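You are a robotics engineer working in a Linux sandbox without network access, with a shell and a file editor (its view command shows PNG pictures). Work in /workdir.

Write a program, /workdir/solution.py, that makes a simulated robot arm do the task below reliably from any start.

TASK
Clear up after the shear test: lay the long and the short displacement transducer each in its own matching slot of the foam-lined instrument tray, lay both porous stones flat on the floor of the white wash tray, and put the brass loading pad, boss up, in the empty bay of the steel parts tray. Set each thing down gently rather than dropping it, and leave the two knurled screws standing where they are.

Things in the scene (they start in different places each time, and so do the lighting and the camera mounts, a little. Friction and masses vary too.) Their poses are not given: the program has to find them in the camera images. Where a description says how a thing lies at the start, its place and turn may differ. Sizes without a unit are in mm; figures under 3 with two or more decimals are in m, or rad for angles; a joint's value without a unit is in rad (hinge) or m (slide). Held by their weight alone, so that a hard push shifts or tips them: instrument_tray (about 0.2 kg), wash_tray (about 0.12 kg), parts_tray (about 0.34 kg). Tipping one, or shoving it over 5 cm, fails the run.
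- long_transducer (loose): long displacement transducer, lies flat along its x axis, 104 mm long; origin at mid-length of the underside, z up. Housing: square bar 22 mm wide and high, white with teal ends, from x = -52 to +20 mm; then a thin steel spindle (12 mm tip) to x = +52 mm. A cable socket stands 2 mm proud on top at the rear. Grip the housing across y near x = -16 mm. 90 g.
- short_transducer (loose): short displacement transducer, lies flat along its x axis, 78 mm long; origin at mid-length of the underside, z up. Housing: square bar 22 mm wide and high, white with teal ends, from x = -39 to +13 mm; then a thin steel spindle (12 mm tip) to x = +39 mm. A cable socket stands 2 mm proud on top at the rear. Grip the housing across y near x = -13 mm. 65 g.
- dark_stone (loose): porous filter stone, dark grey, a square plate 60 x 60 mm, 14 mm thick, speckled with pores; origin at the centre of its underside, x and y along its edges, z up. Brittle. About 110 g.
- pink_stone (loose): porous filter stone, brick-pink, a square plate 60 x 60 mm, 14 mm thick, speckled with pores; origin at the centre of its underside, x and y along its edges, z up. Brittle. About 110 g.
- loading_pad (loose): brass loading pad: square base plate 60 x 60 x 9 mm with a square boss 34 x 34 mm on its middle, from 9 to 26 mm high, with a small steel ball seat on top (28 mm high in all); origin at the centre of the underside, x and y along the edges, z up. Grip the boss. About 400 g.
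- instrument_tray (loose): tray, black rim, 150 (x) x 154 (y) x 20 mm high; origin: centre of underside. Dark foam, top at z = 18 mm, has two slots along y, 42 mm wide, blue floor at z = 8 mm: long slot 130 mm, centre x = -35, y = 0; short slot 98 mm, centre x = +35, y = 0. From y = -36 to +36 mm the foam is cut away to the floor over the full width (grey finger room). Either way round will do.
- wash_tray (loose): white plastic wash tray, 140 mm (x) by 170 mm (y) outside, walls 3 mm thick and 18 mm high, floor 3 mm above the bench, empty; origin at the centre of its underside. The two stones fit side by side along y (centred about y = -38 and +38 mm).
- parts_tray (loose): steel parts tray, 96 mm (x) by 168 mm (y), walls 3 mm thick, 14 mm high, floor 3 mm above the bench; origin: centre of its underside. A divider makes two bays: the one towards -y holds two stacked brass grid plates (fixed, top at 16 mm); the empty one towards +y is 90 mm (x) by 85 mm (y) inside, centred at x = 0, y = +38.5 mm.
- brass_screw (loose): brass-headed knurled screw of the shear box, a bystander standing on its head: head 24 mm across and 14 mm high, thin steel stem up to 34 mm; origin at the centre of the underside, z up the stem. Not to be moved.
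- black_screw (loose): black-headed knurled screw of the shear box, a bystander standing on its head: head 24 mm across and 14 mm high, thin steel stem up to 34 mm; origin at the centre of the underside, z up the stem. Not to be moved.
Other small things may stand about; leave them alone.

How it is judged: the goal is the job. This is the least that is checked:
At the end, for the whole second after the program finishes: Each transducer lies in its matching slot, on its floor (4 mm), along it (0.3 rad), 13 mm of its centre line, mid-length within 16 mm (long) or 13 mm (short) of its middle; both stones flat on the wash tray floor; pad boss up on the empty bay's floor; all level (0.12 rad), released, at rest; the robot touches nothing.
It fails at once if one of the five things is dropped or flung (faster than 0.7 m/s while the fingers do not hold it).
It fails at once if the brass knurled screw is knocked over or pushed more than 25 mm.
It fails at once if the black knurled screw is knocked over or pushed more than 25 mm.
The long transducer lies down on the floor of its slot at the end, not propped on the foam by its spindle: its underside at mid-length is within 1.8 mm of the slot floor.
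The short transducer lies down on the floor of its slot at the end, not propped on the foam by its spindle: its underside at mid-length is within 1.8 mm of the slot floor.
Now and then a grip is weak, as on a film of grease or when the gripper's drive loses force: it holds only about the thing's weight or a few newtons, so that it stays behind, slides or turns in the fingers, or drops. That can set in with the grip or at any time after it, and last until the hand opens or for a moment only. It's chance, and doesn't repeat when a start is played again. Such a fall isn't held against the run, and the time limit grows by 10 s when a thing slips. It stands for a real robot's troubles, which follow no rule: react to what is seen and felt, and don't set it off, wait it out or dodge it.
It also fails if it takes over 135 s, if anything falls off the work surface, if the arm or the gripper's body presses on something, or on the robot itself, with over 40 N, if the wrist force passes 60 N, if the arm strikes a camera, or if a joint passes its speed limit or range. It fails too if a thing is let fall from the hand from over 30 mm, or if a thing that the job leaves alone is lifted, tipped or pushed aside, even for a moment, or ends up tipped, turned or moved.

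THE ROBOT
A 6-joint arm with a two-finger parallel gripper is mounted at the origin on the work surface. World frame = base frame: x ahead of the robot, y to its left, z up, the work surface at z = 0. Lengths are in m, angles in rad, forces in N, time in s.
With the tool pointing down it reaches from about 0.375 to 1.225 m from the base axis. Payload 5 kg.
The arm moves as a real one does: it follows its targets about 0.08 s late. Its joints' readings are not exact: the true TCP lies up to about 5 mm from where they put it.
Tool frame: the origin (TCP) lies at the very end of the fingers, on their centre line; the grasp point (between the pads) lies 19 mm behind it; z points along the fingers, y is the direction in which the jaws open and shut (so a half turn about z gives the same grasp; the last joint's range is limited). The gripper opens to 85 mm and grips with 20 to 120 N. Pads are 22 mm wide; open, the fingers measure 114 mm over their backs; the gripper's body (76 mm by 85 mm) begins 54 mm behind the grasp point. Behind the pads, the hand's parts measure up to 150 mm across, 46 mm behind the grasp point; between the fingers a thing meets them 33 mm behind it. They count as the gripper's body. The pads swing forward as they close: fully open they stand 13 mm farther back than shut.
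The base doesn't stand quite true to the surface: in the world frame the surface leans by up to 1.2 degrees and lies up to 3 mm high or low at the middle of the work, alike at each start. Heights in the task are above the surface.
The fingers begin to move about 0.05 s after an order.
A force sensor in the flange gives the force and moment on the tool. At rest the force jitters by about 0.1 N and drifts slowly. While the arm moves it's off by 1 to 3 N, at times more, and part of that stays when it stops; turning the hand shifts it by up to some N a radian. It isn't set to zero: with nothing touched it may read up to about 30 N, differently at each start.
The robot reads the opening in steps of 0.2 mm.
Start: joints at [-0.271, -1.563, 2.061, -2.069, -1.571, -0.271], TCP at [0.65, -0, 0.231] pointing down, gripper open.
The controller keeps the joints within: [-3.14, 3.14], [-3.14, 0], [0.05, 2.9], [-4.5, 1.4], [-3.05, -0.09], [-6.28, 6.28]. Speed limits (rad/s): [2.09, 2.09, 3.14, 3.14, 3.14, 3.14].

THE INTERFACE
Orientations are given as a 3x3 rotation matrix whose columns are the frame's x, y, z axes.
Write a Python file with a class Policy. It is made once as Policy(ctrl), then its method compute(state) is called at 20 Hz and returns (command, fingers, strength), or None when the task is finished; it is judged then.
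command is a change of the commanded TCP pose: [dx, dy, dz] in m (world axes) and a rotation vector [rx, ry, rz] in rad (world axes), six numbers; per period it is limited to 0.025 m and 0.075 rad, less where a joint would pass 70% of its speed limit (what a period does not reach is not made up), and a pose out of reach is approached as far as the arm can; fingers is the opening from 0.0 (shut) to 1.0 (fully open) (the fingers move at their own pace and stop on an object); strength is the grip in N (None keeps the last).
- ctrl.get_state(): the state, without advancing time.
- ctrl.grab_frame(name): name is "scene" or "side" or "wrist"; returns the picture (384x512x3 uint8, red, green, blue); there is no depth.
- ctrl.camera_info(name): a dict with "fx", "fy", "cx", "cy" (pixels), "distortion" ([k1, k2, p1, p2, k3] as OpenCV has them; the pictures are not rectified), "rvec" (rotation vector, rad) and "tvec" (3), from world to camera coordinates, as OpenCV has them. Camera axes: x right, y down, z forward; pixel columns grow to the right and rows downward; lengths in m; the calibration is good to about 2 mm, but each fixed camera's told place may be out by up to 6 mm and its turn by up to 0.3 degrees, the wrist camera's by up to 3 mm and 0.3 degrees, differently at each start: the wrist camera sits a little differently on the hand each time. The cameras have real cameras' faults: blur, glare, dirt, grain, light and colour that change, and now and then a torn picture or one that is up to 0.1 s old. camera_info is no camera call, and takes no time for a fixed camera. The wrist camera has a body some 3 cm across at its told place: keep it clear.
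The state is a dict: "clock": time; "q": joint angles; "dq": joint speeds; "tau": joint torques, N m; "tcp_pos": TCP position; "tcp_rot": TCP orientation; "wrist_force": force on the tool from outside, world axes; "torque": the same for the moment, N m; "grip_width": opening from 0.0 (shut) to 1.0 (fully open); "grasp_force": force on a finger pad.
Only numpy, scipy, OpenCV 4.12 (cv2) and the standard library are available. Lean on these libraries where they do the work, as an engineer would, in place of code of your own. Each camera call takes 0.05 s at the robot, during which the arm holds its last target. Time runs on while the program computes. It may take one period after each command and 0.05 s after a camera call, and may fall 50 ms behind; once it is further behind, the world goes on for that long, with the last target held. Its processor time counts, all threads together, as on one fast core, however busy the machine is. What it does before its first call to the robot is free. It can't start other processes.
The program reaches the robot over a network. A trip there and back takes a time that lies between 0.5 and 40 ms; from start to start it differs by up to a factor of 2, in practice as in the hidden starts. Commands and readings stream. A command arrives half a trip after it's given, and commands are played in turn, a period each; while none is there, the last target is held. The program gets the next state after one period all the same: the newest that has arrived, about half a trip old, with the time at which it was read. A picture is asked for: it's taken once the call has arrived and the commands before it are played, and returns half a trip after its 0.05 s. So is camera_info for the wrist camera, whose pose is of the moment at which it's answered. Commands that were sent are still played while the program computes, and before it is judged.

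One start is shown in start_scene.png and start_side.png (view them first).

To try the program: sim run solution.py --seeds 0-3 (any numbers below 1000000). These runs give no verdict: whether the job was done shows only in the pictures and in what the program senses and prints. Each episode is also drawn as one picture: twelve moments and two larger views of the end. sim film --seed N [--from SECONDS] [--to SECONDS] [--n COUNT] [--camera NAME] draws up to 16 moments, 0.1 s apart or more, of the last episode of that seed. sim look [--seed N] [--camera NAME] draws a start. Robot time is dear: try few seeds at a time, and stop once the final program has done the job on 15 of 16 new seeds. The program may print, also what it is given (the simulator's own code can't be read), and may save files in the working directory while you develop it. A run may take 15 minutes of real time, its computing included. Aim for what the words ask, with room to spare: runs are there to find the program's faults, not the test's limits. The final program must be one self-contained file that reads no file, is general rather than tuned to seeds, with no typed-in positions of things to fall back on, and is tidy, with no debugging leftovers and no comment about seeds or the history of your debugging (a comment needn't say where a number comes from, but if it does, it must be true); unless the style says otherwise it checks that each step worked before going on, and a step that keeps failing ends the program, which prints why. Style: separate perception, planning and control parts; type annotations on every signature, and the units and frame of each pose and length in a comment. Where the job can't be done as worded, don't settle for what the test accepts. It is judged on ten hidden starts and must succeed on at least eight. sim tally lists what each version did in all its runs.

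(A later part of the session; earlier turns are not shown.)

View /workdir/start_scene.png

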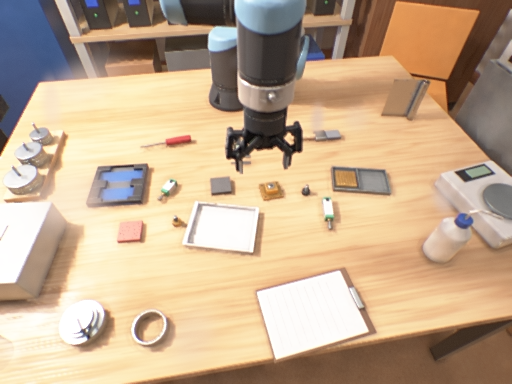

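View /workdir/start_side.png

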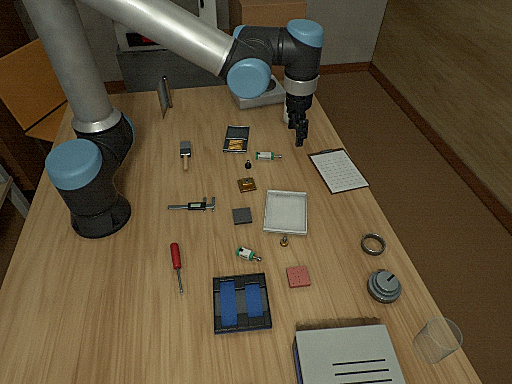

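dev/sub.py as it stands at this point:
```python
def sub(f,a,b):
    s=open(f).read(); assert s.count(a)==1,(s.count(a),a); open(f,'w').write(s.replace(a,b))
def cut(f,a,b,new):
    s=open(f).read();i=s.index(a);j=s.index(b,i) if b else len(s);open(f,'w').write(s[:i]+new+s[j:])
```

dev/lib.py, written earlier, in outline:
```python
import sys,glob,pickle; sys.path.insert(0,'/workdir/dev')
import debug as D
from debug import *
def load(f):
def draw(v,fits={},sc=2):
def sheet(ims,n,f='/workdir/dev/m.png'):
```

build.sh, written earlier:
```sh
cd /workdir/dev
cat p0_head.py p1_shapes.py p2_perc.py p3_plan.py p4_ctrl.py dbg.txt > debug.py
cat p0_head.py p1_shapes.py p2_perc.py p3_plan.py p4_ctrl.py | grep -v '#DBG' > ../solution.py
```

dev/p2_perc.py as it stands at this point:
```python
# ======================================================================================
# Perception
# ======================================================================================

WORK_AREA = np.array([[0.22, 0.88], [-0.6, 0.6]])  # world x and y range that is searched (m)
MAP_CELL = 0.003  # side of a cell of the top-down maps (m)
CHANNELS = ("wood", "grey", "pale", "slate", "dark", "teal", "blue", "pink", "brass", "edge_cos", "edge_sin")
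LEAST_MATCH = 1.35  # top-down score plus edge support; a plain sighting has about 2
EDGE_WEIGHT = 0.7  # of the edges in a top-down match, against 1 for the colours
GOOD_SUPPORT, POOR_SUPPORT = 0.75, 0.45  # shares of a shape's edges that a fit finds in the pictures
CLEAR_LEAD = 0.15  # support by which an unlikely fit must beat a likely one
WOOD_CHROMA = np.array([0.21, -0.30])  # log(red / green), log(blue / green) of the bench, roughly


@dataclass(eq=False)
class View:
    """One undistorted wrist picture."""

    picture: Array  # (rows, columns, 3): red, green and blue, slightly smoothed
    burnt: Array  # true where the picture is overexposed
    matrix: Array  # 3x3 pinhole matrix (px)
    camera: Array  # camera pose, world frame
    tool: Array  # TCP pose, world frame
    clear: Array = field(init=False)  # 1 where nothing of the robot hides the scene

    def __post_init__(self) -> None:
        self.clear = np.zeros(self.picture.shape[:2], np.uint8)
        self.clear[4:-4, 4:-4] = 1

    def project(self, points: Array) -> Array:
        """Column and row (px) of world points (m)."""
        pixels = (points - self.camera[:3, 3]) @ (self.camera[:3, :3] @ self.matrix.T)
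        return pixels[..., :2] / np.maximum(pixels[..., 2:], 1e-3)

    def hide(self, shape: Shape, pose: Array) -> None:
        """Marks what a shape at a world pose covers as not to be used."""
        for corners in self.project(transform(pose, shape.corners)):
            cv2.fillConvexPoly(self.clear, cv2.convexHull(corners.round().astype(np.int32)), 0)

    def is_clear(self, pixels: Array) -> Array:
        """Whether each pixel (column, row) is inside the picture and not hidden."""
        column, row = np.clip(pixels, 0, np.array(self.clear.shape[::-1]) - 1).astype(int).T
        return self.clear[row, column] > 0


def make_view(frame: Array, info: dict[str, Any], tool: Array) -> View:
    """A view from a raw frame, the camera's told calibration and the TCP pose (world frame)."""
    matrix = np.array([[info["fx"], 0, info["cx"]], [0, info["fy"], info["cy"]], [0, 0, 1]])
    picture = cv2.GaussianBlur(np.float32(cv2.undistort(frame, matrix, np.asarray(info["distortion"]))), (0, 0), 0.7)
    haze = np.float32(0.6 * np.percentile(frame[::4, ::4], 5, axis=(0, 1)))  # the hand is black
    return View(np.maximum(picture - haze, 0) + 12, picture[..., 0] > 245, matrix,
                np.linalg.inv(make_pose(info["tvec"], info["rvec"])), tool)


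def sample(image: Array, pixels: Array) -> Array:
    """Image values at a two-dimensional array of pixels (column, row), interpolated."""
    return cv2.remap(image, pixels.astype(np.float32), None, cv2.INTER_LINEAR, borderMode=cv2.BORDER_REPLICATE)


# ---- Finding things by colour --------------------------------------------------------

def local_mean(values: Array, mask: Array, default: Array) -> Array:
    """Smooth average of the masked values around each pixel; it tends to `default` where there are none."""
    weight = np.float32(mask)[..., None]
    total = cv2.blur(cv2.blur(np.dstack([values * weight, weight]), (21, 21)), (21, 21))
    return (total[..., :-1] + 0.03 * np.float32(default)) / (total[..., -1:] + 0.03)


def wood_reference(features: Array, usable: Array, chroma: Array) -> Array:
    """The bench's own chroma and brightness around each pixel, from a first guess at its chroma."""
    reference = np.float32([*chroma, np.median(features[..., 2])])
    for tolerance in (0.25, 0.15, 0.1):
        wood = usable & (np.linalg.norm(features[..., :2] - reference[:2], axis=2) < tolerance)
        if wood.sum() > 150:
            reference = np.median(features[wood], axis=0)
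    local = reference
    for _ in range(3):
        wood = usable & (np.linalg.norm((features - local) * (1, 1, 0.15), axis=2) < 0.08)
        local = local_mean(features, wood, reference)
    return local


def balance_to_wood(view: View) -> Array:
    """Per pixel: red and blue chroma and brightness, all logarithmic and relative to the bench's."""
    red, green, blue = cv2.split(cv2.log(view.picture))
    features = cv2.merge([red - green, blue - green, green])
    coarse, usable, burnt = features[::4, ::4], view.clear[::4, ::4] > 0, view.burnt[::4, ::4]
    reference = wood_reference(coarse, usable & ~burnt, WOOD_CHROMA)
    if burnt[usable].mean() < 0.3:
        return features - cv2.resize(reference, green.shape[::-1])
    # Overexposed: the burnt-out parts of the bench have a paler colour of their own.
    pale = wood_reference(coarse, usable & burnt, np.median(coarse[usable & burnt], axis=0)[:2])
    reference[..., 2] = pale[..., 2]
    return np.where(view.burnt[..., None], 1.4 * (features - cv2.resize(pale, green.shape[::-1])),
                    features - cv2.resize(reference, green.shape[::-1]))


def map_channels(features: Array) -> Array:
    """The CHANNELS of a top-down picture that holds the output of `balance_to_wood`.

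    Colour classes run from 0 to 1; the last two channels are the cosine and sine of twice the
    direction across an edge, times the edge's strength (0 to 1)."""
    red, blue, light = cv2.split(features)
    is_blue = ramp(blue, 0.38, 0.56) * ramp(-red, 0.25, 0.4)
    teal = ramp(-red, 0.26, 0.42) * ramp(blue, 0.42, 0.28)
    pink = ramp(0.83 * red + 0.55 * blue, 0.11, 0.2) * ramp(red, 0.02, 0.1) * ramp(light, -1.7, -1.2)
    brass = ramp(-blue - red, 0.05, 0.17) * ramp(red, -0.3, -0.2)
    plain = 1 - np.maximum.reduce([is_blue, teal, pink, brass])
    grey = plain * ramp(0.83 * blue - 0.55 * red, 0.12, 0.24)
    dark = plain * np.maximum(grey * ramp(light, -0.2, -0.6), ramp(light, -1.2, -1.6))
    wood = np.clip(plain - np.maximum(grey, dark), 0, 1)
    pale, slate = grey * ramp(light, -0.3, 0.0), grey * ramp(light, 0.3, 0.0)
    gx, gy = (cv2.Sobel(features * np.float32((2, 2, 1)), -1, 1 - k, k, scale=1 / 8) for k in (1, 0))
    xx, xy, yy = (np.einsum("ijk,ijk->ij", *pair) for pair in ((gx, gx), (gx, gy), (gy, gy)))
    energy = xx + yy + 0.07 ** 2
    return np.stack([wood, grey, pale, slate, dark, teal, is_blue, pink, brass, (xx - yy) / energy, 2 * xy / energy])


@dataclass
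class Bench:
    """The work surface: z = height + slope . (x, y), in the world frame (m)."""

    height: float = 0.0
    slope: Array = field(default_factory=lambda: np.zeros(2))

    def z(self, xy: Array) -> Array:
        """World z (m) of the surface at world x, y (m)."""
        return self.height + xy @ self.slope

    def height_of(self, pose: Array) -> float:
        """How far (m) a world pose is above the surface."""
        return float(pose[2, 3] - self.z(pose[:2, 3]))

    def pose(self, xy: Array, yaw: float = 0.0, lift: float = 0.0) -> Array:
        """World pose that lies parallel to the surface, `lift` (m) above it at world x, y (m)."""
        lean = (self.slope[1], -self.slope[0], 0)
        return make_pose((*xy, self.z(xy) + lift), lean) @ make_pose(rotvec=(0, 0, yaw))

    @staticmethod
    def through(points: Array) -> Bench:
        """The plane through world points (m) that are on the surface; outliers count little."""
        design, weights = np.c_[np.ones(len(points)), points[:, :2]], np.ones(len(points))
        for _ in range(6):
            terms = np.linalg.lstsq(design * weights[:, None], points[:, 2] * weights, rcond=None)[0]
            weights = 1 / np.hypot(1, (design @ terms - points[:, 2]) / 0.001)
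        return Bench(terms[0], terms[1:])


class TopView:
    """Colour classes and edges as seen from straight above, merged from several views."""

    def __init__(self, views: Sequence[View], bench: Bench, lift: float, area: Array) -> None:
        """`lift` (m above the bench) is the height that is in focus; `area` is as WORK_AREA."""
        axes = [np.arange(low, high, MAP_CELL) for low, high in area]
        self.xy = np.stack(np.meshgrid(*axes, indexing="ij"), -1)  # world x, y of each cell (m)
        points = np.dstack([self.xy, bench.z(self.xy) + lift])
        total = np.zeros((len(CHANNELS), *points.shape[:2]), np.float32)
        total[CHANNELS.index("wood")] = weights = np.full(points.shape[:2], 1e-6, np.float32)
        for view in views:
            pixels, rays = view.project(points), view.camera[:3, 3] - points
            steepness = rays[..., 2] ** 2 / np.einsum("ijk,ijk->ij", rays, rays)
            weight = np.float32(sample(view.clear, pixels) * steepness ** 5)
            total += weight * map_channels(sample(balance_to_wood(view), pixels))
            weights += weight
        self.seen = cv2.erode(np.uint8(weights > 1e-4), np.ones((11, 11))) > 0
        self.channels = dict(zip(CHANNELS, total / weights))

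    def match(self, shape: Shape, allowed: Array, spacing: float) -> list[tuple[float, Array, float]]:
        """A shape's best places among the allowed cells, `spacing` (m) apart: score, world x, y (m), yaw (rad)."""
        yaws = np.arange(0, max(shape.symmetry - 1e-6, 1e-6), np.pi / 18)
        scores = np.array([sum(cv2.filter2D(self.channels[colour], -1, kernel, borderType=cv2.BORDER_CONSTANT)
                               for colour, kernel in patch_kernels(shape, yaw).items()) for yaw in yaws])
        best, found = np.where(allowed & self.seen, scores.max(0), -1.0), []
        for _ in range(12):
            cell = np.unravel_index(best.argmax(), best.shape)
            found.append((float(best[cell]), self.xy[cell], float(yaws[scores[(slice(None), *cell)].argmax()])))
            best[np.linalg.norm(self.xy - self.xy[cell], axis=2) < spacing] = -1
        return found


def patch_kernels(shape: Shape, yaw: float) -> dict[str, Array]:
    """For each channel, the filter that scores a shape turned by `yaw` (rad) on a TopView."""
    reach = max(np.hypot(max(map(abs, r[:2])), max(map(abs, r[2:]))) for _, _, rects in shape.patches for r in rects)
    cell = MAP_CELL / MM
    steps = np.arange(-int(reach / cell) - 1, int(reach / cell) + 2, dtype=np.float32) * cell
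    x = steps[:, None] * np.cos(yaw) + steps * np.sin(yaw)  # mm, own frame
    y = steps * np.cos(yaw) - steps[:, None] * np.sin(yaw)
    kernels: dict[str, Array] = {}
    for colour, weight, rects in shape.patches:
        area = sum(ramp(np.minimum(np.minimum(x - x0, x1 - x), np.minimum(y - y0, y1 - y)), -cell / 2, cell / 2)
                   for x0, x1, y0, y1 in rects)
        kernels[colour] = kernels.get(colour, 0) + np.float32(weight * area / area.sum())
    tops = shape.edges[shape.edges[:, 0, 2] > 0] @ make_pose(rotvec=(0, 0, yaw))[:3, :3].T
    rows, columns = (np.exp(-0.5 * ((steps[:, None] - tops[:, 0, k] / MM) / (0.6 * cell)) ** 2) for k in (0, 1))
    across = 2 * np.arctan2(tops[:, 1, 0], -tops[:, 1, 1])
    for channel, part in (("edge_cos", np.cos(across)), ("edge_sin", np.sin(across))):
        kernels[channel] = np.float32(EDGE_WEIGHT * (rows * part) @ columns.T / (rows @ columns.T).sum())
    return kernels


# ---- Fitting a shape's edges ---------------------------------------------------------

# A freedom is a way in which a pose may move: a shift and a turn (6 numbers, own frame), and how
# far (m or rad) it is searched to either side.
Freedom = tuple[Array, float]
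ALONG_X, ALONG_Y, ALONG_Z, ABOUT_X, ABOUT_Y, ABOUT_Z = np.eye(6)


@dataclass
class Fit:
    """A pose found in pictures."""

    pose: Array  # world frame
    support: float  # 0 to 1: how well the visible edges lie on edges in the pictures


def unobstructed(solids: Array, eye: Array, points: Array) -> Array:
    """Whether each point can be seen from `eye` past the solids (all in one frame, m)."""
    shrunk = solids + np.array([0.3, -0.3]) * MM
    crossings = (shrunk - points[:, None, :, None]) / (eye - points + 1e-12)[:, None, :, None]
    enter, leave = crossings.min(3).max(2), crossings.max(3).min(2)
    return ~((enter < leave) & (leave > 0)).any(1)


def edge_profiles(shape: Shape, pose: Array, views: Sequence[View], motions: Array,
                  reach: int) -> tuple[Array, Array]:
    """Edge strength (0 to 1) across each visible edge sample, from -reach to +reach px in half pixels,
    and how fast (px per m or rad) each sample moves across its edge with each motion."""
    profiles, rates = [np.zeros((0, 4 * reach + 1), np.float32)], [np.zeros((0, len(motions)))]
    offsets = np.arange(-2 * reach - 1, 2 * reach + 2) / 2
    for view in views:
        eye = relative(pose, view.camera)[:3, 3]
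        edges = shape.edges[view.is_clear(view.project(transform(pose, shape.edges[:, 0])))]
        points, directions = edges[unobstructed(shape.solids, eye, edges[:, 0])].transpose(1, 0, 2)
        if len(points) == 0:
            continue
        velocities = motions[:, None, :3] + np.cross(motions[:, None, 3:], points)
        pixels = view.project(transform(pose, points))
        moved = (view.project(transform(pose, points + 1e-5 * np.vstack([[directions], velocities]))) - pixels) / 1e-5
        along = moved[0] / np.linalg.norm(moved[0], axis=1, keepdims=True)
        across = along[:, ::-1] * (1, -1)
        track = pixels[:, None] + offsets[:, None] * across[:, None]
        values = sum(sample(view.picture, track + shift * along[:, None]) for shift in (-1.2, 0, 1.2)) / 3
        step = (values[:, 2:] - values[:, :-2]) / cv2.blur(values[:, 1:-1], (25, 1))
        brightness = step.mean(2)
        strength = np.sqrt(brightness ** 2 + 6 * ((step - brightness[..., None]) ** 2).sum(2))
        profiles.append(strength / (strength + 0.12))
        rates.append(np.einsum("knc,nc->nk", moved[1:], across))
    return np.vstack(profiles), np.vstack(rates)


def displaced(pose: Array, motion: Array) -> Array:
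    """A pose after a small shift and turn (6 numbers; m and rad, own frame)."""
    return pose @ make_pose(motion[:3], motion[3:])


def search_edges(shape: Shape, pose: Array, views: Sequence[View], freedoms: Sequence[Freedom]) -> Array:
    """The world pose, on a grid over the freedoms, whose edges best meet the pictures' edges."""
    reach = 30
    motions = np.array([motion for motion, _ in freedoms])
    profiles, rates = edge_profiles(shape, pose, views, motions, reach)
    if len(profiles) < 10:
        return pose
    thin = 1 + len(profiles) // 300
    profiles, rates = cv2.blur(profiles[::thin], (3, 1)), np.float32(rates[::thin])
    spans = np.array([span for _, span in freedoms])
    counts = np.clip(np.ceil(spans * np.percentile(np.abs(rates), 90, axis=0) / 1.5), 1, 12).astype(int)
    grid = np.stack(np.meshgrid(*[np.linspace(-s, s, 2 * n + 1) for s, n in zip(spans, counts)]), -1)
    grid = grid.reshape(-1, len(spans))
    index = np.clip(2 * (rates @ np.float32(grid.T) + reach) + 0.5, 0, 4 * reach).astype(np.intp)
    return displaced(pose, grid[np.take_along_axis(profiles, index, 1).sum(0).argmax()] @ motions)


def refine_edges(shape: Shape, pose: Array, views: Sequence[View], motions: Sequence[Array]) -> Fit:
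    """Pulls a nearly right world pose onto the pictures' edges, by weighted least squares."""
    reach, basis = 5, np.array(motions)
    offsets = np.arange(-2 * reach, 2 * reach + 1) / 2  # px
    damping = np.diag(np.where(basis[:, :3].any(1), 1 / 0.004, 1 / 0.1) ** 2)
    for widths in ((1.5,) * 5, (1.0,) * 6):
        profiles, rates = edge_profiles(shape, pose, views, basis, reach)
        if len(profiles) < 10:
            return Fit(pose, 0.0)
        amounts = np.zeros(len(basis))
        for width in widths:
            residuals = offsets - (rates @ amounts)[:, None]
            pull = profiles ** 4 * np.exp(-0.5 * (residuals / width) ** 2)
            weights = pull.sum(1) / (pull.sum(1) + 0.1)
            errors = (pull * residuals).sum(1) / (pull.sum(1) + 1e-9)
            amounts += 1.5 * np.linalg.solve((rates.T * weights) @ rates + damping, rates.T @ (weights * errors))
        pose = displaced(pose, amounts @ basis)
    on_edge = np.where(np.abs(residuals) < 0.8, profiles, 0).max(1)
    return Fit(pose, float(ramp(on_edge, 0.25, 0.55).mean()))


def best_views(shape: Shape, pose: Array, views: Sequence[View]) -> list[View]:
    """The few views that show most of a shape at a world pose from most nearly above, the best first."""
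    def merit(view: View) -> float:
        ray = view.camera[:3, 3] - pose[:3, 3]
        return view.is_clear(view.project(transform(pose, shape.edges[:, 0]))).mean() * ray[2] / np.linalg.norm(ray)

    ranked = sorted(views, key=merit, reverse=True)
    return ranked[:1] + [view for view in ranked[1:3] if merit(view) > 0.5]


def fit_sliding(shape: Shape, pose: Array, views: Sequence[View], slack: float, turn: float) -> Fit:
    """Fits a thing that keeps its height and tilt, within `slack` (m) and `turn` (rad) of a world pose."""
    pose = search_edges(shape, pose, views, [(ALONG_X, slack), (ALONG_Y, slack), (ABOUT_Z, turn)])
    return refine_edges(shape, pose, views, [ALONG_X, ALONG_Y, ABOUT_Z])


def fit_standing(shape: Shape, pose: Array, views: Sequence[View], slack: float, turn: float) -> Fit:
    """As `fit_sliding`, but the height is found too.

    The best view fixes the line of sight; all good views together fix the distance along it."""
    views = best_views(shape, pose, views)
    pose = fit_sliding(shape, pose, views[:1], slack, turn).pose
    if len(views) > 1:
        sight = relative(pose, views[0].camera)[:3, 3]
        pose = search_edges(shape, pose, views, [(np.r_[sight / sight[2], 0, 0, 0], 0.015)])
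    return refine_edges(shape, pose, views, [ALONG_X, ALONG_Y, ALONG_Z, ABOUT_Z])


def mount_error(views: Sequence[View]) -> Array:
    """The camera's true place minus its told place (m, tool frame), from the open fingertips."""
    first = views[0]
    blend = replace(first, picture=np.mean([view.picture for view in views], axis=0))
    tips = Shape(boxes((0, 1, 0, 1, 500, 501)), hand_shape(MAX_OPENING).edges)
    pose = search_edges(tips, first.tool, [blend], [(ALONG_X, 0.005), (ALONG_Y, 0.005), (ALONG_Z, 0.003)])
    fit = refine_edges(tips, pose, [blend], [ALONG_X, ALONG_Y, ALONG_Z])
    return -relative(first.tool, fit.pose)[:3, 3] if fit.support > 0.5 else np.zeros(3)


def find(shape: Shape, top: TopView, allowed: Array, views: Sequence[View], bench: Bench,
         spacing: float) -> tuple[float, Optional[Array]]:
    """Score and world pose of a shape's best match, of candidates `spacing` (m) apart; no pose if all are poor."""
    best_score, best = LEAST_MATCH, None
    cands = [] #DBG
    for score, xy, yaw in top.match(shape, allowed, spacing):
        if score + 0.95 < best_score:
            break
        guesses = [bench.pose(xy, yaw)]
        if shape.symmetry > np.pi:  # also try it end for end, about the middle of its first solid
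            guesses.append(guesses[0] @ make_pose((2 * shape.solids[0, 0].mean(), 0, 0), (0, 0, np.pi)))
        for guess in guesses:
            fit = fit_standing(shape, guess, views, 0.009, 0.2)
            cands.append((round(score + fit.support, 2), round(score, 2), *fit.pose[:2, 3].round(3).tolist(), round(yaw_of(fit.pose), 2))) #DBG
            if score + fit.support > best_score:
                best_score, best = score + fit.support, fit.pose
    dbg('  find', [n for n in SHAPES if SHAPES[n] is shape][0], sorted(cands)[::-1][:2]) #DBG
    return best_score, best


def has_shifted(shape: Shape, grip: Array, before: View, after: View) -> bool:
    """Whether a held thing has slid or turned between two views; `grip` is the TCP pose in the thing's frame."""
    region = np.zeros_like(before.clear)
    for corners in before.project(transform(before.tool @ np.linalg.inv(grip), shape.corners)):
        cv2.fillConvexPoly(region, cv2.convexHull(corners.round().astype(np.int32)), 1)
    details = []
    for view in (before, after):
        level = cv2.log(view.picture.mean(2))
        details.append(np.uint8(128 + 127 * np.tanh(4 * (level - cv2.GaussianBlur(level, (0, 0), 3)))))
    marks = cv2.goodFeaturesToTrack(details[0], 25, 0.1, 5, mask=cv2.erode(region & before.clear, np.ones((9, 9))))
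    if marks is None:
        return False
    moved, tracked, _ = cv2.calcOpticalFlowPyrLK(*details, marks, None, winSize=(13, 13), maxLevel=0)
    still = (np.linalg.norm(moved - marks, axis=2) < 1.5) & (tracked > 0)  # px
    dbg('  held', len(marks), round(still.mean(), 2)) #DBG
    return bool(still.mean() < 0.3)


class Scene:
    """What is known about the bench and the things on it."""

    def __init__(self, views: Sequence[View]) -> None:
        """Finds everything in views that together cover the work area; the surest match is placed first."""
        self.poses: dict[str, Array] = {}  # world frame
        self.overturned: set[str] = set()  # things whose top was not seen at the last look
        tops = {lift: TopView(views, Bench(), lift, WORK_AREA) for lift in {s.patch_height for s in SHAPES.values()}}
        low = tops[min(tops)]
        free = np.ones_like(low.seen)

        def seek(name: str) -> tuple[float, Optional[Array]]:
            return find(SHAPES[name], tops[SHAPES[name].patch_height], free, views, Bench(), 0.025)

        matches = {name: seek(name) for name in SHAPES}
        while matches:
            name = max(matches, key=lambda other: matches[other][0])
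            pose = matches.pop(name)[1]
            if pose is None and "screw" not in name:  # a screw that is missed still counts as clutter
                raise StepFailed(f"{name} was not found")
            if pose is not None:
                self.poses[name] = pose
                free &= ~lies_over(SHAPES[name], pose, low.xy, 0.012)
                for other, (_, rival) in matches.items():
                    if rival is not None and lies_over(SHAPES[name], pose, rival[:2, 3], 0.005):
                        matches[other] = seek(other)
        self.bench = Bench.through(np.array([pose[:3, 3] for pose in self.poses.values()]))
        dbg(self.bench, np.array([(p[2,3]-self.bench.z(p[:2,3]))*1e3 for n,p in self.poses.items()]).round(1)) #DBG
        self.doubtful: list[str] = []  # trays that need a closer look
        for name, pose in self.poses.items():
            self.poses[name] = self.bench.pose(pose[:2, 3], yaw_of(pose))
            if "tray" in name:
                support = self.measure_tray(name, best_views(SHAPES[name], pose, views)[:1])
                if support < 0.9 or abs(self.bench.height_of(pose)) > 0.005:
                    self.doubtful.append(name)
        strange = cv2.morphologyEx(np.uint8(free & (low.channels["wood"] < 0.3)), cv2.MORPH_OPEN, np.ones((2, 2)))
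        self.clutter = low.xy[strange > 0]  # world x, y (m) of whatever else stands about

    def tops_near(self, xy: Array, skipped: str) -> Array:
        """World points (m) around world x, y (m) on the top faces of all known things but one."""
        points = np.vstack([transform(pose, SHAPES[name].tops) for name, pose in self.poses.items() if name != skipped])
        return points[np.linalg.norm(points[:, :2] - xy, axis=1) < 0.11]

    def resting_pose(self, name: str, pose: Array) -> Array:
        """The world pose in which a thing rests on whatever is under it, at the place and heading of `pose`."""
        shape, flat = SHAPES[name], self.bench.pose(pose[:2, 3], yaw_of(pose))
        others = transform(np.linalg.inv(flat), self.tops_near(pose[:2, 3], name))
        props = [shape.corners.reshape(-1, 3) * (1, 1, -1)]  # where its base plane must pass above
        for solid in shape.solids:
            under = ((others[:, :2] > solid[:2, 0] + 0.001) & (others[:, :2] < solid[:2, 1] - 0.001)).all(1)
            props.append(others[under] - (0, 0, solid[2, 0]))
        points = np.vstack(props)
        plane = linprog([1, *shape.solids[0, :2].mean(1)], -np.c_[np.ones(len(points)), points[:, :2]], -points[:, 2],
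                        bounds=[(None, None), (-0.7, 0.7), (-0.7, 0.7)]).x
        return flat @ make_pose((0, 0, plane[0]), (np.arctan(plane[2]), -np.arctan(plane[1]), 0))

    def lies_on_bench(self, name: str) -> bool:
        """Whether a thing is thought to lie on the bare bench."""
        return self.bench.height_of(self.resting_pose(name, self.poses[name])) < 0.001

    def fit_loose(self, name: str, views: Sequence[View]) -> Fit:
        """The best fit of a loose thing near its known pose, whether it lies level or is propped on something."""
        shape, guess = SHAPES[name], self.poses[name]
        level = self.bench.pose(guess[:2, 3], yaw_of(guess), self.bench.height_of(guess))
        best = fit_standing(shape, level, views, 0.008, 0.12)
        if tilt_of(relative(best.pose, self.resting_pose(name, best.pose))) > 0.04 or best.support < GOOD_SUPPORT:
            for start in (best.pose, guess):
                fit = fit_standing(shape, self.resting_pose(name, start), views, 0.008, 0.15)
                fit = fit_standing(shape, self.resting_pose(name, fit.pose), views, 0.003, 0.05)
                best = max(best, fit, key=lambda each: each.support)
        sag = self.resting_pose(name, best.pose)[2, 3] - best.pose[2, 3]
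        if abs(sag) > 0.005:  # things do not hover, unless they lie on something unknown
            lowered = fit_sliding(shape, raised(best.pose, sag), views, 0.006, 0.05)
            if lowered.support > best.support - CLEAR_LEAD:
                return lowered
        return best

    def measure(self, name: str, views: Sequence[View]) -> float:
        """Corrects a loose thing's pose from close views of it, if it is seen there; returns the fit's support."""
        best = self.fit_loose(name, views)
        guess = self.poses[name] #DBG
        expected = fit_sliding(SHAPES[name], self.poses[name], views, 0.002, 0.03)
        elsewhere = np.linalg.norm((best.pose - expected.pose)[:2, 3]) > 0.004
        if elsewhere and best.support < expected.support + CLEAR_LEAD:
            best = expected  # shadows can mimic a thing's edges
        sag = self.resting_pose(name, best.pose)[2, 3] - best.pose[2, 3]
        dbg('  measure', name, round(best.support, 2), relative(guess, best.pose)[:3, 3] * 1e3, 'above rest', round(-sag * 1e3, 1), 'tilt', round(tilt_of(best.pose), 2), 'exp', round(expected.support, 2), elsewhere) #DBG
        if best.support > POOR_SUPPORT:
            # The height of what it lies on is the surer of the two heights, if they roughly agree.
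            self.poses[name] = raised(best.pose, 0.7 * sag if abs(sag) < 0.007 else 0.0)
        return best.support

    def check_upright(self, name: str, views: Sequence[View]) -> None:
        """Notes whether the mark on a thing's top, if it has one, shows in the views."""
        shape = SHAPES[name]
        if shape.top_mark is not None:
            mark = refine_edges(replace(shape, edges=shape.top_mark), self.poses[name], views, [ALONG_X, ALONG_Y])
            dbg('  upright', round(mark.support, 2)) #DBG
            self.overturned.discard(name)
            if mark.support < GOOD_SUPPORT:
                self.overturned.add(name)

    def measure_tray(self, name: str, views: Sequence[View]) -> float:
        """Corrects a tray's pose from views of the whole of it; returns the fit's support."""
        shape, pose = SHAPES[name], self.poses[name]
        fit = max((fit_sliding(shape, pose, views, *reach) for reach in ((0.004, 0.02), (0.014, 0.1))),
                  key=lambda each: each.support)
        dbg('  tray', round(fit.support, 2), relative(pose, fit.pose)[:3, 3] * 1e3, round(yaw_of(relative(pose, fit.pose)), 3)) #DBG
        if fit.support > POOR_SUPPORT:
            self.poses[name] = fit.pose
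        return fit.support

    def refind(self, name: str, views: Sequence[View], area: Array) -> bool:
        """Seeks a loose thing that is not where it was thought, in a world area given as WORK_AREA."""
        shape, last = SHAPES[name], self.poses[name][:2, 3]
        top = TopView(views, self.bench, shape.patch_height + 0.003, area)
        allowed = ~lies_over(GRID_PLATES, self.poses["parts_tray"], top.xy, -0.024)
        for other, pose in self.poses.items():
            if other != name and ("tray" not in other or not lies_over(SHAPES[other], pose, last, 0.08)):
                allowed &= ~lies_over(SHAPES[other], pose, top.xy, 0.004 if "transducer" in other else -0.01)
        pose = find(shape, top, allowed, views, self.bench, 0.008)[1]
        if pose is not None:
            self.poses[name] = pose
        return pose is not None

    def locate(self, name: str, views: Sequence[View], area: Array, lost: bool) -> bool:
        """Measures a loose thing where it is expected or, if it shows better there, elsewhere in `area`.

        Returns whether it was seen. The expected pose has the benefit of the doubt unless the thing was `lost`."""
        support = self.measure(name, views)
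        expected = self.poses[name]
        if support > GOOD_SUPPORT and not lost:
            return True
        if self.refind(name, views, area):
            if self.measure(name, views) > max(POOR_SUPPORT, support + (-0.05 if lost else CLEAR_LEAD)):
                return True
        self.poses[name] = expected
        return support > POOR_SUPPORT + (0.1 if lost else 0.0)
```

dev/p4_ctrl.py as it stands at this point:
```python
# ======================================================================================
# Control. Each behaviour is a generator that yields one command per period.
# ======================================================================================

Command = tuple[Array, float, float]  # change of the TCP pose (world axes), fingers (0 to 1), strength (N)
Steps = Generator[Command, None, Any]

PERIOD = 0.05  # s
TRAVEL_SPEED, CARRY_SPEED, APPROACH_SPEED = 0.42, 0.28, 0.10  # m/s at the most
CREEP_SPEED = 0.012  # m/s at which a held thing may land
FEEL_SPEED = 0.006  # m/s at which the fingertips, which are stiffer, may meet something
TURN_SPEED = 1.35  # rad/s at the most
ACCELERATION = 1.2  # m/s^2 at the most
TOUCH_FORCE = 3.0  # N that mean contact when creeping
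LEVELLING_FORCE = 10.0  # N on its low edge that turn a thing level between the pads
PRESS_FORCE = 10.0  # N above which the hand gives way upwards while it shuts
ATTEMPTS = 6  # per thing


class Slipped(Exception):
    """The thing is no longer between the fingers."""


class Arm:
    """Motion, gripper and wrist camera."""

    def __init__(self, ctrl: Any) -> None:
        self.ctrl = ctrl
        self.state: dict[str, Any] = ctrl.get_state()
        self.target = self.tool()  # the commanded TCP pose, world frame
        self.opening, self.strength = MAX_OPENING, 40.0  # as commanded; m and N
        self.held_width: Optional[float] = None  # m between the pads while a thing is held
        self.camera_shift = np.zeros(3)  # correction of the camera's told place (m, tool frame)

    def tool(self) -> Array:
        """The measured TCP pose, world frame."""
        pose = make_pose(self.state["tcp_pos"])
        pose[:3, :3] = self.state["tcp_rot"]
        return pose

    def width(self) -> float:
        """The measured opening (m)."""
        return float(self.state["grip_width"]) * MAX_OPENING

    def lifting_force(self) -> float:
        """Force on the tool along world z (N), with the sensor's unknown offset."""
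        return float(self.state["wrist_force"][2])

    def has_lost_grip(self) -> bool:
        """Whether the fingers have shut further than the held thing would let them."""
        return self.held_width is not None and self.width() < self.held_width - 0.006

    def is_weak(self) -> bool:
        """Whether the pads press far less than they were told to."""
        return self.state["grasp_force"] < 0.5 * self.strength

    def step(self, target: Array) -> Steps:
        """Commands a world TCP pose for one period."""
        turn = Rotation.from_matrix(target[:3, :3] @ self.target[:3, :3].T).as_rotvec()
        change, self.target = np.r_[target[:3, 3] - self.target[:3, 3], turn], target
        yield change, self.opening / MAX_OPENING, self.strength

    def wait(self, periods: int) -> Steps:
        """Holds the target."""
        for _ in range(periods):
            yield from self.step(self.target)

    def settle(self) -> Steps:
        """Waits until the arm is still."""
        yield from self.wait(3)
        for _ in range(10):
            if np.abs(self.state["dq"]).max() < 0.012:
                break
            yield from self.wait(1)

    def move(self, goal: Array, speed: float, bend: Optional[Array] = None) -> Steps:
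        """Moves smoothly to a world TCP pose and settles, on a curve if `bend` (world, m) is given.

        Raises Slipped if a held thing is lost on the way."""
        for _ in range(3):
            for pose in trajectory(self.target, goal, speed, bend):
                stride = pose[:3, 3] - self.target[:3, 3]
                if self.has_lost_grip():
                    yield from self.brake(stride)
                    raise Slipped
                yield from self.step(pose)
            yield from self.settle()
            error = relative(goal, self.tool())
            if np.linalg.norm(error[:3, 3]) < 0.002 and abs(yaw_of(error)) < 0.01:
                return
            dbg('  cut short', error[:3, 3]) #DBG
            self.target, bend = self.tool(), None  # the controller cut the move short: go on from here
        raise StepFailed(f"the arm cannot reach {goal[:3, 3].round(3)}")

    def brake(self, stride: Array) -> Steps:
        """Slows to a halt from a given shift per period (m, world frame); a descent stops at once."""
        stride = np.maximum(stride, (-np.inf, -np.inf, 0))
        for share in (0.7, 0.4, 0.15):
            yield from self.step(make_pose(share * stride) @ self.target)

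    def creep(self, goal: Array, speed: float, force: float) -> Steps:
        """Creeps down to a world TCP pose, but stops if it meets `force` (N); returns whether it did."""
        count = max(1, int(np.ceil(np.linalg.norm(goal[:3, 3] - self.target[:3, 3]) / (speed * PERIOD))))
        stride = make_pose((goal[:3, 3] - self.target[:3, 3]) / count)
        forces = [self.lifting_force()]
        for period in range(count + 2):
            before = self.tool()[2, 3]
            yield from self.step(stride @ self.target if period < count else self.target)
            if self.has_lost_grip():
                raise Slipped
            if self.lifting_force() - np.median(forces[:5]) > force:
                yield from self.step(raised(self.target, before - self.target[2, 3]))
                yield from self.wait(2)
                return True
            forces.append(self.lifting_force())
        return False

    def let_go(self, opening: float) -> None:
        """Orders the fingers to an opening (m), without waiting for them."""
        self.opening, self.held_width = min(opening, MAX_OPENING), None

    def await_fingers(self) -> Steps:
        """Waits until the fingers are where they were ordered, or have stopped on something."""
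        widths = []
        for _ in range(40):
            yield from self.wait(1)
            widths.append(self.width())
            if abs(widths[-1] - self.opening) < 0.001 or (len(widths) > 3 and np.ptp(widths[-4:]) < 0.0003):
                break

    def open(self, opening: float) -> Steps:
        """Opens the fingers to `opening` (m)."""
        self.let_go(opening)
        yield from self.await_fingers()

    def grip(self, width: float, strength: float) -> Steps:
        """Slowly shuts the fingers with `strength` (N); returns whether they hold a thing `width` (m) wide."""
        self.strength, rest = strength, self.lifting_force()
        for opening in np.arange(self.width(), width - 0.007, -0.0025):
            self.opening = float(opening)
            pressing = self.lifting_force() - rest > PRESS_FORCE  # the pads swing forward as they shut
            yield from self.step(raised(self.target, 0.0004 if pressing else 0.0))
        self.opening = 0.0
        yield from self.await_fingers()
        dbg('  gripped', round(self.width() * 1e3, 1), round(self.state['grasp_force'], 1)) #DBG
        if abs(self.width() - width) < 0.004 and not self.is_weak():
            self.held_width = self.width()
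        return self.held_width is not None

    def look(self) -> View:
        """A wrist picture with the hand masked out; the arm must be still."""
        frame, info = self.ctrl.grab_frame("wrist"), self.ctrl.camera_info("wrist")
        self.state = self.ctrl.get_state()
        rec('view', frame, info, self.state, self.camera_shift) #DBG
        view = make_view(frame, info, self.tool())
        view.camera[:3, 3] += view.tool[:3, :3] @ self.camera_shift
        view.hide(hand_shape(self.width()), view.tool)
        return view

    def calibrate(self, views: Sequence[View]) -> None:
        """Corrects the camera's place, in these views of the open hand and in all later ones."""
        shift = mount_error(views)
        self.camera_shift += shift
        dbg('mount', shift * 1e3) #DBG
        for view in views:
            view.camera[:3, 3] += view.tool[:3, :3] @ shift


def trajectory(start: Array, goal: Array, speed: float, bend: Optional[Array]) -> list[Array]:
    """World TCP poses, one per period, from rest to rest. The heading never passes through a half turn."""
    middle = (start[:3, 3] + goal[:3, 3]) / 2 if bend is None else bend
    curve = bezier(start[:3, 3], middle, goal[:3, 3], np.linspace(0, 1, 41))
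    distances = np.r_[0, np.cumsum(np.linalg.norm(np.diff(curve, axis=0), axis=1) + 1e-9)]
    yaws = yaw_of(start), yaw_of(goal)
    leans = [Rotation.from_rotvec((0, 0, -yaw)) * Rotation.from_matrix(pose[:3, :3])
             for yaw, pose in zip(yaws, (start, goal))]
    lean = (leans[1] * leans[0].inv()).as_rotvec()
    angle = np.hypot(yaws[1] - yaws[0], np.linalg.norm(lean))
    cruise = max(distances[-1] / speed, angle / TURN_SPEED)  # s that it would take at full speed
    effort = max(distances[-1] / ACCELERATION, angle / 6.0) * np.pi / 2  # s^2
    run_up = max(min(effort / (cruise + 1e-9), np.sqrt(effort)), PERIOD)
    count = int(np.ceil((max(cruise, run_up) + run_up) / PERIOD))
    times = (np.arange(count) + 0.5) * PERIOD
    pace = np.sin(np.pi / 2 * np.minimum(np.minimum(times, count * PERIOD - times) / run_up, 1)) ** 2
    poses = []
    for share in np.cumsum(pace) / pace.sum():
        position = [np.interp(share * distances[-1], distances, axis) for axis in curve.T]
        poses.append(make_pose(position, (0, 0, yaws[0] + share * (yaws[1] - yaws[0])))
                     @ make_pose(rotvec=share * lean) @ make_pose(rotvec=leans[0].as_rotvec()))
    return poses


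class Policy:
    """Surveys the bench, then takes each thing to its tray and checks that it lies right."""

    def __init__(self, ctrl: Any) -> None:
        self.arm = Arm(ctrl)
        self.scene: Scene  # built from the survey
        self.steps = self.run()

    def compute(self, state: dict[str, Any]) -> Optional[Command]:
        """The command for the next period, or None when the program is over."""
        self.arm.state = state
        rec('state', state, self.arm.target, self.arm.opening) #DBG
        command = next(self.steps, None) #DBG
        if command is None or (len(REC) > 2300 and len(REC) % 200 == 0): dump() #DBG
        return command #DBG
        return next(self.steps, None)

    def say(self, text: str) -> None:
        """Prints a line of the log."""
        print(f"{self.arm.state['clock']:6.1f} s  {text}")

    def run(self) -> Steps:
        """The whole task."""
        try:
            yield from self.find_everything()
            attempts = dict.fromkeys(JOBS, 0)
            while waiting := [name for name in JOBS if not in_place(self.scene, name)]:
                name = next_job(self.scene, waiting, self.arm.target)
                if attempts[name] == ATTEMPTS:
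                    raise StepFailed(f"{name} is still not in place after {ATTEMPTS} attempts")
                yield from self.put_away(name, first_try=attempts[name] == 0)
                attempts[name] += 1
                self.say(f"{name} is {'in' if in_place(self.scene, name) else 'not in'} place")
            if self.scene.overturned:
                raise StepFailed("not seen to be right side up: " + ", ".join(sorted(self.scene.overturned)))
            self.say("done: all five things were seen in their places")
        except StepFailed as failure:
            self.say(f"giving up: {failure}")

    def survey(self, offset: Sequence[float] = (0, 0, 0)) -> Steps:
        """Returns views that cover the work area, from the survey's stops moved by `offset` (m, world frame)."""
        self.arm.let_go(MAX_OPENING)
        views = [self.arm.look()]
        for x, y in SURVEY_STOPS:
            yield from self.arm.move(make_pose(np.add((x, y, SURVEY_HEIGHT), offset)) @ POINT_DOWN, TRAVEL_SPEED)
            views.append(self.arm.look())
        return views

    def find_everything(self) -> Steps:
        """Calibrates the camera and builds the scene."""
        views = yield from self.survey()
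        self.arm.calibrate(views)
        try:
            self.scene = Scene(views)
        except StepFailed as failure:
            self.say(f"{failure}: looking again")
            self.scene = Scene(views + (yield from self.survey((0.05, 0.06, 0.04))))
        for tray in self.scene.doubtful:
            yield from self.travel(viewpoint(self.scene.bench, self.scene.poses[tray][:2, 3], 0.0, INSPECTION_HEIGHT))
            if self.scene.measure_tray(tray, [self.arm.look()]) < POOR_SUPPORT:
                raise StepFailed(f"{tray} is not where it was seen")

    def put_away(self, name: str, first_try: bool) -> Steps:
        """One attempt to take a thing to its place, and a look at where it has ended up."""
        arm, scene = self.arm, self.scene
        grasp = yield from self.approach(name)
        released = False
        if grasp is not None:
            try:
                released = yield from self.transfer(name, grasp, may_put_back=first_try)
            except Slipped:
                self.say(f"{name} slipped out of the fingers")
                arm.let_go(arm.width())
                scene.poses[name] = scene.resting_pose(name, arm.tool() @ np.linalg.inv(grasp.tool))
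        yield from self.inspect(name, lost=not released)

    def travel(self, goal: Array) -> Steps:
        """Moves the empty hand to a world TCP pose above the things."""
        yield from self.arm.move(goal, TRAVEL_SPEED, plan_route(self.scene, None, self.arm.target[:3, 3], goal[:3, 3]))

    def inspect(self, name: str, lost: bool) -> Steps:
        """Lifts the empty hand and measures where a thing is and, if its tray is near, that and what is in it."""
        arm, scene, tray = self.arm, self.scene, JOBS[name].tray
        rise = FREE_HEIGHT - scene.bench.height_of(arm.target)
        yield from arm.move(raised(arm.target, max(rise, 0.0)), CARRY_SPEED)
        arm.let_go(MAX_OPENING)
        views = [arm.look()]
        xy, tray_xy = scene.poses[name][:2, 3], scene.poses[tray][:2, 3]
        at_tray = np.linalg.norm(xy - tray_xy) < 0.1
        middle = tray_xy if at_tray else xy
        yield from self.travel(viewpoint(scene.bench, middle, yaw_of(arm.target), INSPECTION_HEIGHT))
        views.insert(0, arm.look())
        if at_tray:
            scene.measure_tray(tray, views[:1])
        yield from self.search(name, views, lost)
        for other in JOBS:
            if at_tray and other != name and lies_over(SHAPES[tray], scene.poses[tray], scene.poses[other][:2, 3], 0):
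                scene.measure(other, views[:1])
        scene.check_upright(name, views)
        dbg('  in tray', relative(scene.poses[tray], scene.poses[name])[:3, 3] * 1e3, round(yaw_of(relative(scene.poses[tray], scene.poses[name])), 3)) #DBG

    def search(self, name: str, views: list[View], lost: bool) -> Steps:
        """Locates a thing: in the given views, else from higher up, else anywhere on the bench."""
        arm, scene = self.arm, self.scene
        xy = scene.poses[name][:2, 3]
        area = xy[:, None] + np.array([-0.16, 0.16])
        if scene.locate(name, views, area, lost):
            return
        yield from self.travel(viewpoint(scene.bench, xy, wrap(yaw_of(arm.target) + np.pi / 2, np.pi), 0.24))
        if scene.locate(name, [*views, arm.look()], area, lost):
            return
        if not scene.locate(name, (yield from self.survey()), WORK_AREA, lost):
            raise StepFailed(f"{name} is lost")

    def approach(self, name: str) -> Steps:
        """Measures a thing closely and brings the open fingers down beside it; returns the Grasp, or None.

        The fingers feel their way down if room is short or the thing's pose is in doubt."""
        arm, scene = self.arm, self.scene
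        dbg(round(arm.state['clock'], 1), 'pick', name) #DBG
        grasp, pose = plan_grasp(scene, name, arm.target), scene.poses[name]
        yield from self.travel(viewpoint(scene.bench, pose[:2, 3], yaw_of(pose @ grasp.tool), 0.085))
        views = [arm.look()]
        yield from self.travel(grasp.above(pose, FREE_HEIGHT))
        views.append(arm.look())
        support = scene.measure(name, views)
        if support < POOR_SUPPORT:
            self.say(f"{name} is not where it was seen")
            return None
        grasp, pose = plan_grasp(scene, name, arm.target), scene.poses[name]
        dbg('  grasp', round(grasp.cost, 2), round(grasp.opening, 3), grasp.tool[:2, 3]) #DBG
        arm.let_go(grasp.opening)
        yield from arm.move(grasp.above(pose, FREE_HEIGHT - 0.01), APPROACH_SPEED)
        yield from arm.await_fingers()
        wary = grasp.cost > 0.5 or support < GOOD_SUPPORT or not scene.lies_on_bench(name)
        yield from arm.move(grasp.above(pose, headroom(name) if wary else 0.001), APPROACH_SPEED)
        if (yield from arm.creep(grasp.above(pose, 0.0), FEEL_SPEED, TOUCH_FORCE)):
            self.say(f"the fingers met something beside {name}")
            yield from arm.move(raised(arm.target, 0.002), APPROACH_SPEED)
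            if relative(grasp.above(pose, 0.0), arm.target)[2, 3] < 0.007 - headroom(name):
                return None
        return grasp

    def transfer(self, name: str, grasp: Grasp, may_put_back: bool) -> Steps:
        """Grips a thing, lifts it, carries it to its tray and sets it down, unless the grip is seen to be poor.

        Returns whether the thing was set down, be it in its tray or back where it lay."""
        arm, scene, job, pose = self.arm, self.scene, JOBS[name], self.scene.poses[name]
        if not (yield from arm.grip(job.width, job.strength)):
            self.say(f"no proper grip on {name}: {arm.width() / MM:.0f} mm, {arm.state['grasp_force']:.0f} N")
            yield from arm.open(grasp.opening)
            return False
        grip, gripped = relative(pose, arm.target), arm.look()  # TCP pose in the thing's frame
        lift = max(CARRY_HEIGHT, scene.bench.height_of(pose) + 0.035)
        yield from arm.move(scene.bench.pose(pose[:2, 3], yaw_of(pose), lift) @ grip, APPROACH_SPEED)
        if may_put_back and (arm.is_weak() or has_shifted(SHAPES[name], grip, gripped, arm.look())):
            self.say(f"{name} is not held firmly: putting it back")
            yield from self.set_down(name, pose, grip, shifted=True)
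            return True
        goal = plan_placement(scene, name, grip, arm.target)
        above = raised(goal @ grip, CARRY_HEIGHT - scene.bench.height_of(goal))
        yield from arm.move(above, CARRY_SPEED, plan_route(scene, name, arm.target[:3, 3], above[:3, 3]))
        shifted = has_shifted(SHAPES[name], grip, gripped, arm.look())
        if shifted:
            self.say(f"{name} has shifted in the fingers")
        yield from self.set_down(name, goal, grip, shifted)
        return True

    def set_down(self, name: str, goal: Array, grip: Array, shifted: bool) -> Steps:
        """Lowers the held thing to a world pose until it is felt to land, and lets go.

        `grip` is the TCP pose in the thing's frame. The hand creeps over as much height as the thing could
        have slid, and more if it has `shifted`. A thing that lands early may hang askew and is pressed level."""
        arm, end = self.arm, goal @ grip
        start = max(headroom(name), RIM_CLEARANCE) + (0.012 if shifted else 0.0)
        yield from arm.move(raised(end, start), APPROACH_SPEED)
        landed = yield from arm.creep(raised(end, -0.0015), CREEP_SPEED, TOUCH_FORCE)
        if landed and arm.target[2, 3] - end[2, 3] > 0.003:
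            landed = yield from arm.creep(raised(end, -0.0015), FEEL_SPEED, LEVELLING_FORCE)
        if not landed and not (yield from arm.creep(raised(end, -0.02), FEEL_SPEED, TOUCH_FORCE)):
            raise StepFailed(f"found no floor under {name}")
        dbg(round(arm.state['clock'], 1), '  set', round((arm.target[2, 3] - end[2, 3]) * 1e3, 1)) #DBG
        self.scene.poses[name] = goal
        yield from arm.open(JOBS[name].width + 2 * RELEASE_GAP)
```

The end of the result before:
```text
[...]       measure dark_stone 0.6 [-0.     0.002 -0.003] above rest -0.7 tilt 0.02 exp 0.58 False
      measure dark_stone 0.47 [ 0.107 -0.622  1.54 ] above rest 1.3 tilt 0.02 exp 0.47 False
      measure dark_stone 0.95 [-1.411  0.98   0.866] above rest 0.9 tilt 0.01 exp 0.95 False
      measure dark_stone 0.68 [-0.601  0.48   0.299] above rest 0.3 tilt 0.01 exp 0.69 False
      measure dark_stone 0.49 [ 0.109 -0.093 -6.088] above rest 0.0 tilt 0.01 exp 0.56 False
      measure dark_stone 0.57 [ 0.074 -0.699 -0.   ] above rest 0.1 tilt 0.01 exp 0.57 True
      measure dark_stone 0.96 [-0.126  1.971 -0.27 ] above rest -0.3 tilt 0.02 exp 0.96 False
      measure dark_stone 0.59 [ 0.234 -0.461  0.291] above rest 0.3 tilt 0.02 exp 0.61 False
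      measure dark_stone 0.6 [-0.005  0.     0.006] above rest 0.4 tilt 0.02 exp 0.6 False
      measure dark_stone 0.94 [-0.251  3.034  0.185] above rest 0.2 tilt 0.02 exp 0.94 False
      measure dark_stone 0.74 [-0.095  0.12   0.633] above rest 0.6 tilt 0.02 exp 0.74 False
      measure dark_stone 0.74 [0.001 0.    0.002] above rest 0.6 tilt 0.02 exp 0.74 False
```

```bash
cd /workdir/dev; python3 - <<'E'
from sub import *
f='p2_perc.py'
sub(f,"def has_shifted(",'''def with_pores(shape: Shape, pose: Array, view: View) -> Shape:
    """A stone's shape with the edges of the pores that it shows at a world pose; no shadow mimics these."""
    steps = np.arange(-26, 26.1, 0.5)  # mm, own frame
    points = np.dstack([*np.meshgrid(steps, steps, indexing="ij"), np.full((len(steps),) * 2, 14)])
    level = cv2.log(sample(view.picture, view.project(transform(pose, points * MM))).mean(2))
    depth = cv2.GaussianBlur(level, (0, 0), 5) - cv2.GaussianBlur(level, (0, 0), 1)
    pores = points[(depth == cv2.dilate(depth, np.ones((11, 11)))) & (depth > max(0.4 * depth.max(), 0.02))]
    return replace(shape, edges=np.vstack([shape.edges, *[circle(1.3, z, 8, x, y) for x, y, z in pores]]))


def has_shifted(''')
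sub(f,"        self.overturned: set","        self.shapes = dict(SHAPES)  # the stones' shapes gain their pores once these are seen\n        self.overturned: set")
sub(f,"shape, guess = SHAPES[name], self.poses[name]","shape, guess = self.shapes[name], self.poses[name]")
sub(f,"expected = fit_sliding(SHAPES[name],","expected = fit_sliding(self.shapes[name],")
sub(f,"""        if pose is not None:
            self.poses[name] = pose
        return pose is not None""","""        if pose is not None:
            self.poses[name], self.shapes[name] = pose, shape  # it may have turned, and its pores with it
        return pose is not None""")
sub(f,"        expected = self.poses[name]\n","        expected = self.poses[name], self.shapes[name]\n")
sub(f,"        self.poses[name] = expected\n","        self.poses[name], self.shapes[name] = expected\n")
sub(f,"if support > GOOD_SUPPORT and not lost:","if support > GOOD_SUPPORT + (0.1 if lost else 0.0):")
f='p4_ctrl.py'
sub(f,"""        grasp, pose = plan_grasp(scene, name, arm.target), scene.poses[name]
        dbg('  grasp'""","""        grasp, pose = plan_grasp(scene, name, arm.target), scene.poses[name]
        if "stone" in name and support > GOOD_SUPPORT:
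            scene.shapes[name] = with_pores(SHAPES[name], pose, views[0])
        dbg('  grasp'""")
E
sh build.sh; cd ..; cat > dev/t13.py <<'E'
from lib import *
D.dbg=lambda *a:0
for f in sorted(glob.glob('data/r_2[78]*'))[-12:]:
    R,V=load(f);S=Scene(V[:6]);n='dark_stone';p=S.poses[n]
    i=[i for i,v in enumerate(V) if i>5 and abs(S.bench.height_of(v.tool)-.085)<.003 and np.linalg.norm((v.tool@[.05,0,0,1])[:2]-p[:2,3])<.03]
    if not i: continue
    a=S.measure(n,V[i[0]:i[0]+2]);sh=with_pores(SHAPES[n],S.poses[n],V[i[0]])
    t='wash_tray';p=S.poses[t];i=[i for i,v in enumerate(V) if i>6 and .13<v.tool[2,3]<.17 and np.linalg.norm((v.tool@[.05,0,0,1])[:2]-p[:2,3])<.06]
    vs=[V[i[-1]],V[i[-1]-1]];S.measure_tray(t,vs[:1]);r=[]
    for y in(-.0395,.0395):
        for k in SQUARE_TURNS:
            g=S.poses[t]@make_pose((0,y,.003),(0,0,k));S.shapes[n]=sh;S.poses[n]=g;r.append((round(S.measure(n,vs),2),S.poses[n]))
    r.sort(key=lambda x:-x[0]);S.poses[n]=r[0][1];one=S.measure(n,vs[:1]);S.shapes[n]=SHAPES[n]
    print((len(sh.edges)-len(SHAPES[n].edges))//8,'pores',[x[0] for x in r[:3]],'one view',round(one,2),'plain',round(S.measure(n,vs),2),relative(S.poses[t],r[0][1])[:3,3]*1e3)
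E
OMP_NUM_THREADS=1 python3 dev/t13.py
```

```text
25 pores [0.77, 0.6, 0.57] one view 0.71 plain 0.87 [ 0.409 36.191  3.092]
25 pores [0.72, 0.53, 0.52] one view 0.72 plain 0.81 [ -0.146 -39.781   3.009]
25 pores [0.77, 0.6, 0.59] one view 0.72 plain 0.76 [ -0.239 -39.283   3.128]
25 pores [0.71, 0.56, 0.55] one view 0.69 plain 0.89 [ -0.319 -39.756   2.793]
25 pores [0.71, 0.55, 0.53] one view 0.71 plain 0.86 [ 0.208 40.794  3.971]
22 pores [0.71, 0.55, 0.54] one view 0.65 plain 0.8 [-0.602 39.017  2.92 ]
25 pores [0.79, 0.53, 0.52] one view 0.8 plain 0.88 [  2.34  -28.073   2.999]
25 pores [0.74, 0.54, 0.52] one view 0.62 plain 0.75 [ -0.164 -40.002   2.31 ]
25 pores [0.57, 0.56, 0.54] one view 0.56 plain 1.0 [-0.524 39.503  2.397]
25 pores [0.47, 0.46, 0.46] one view 0.47 plain 0.95 [ -0.241 -39.092   2.548]
25 pores [0.71, 0.53, 0.52] one view 0.65 plain 0.74 [ 0.669 39.455  3.038]
25 pores [0.6, 0.51, 0.5] one view 0.59 plain 0.59 [-1.317 38.963  3.376]
```

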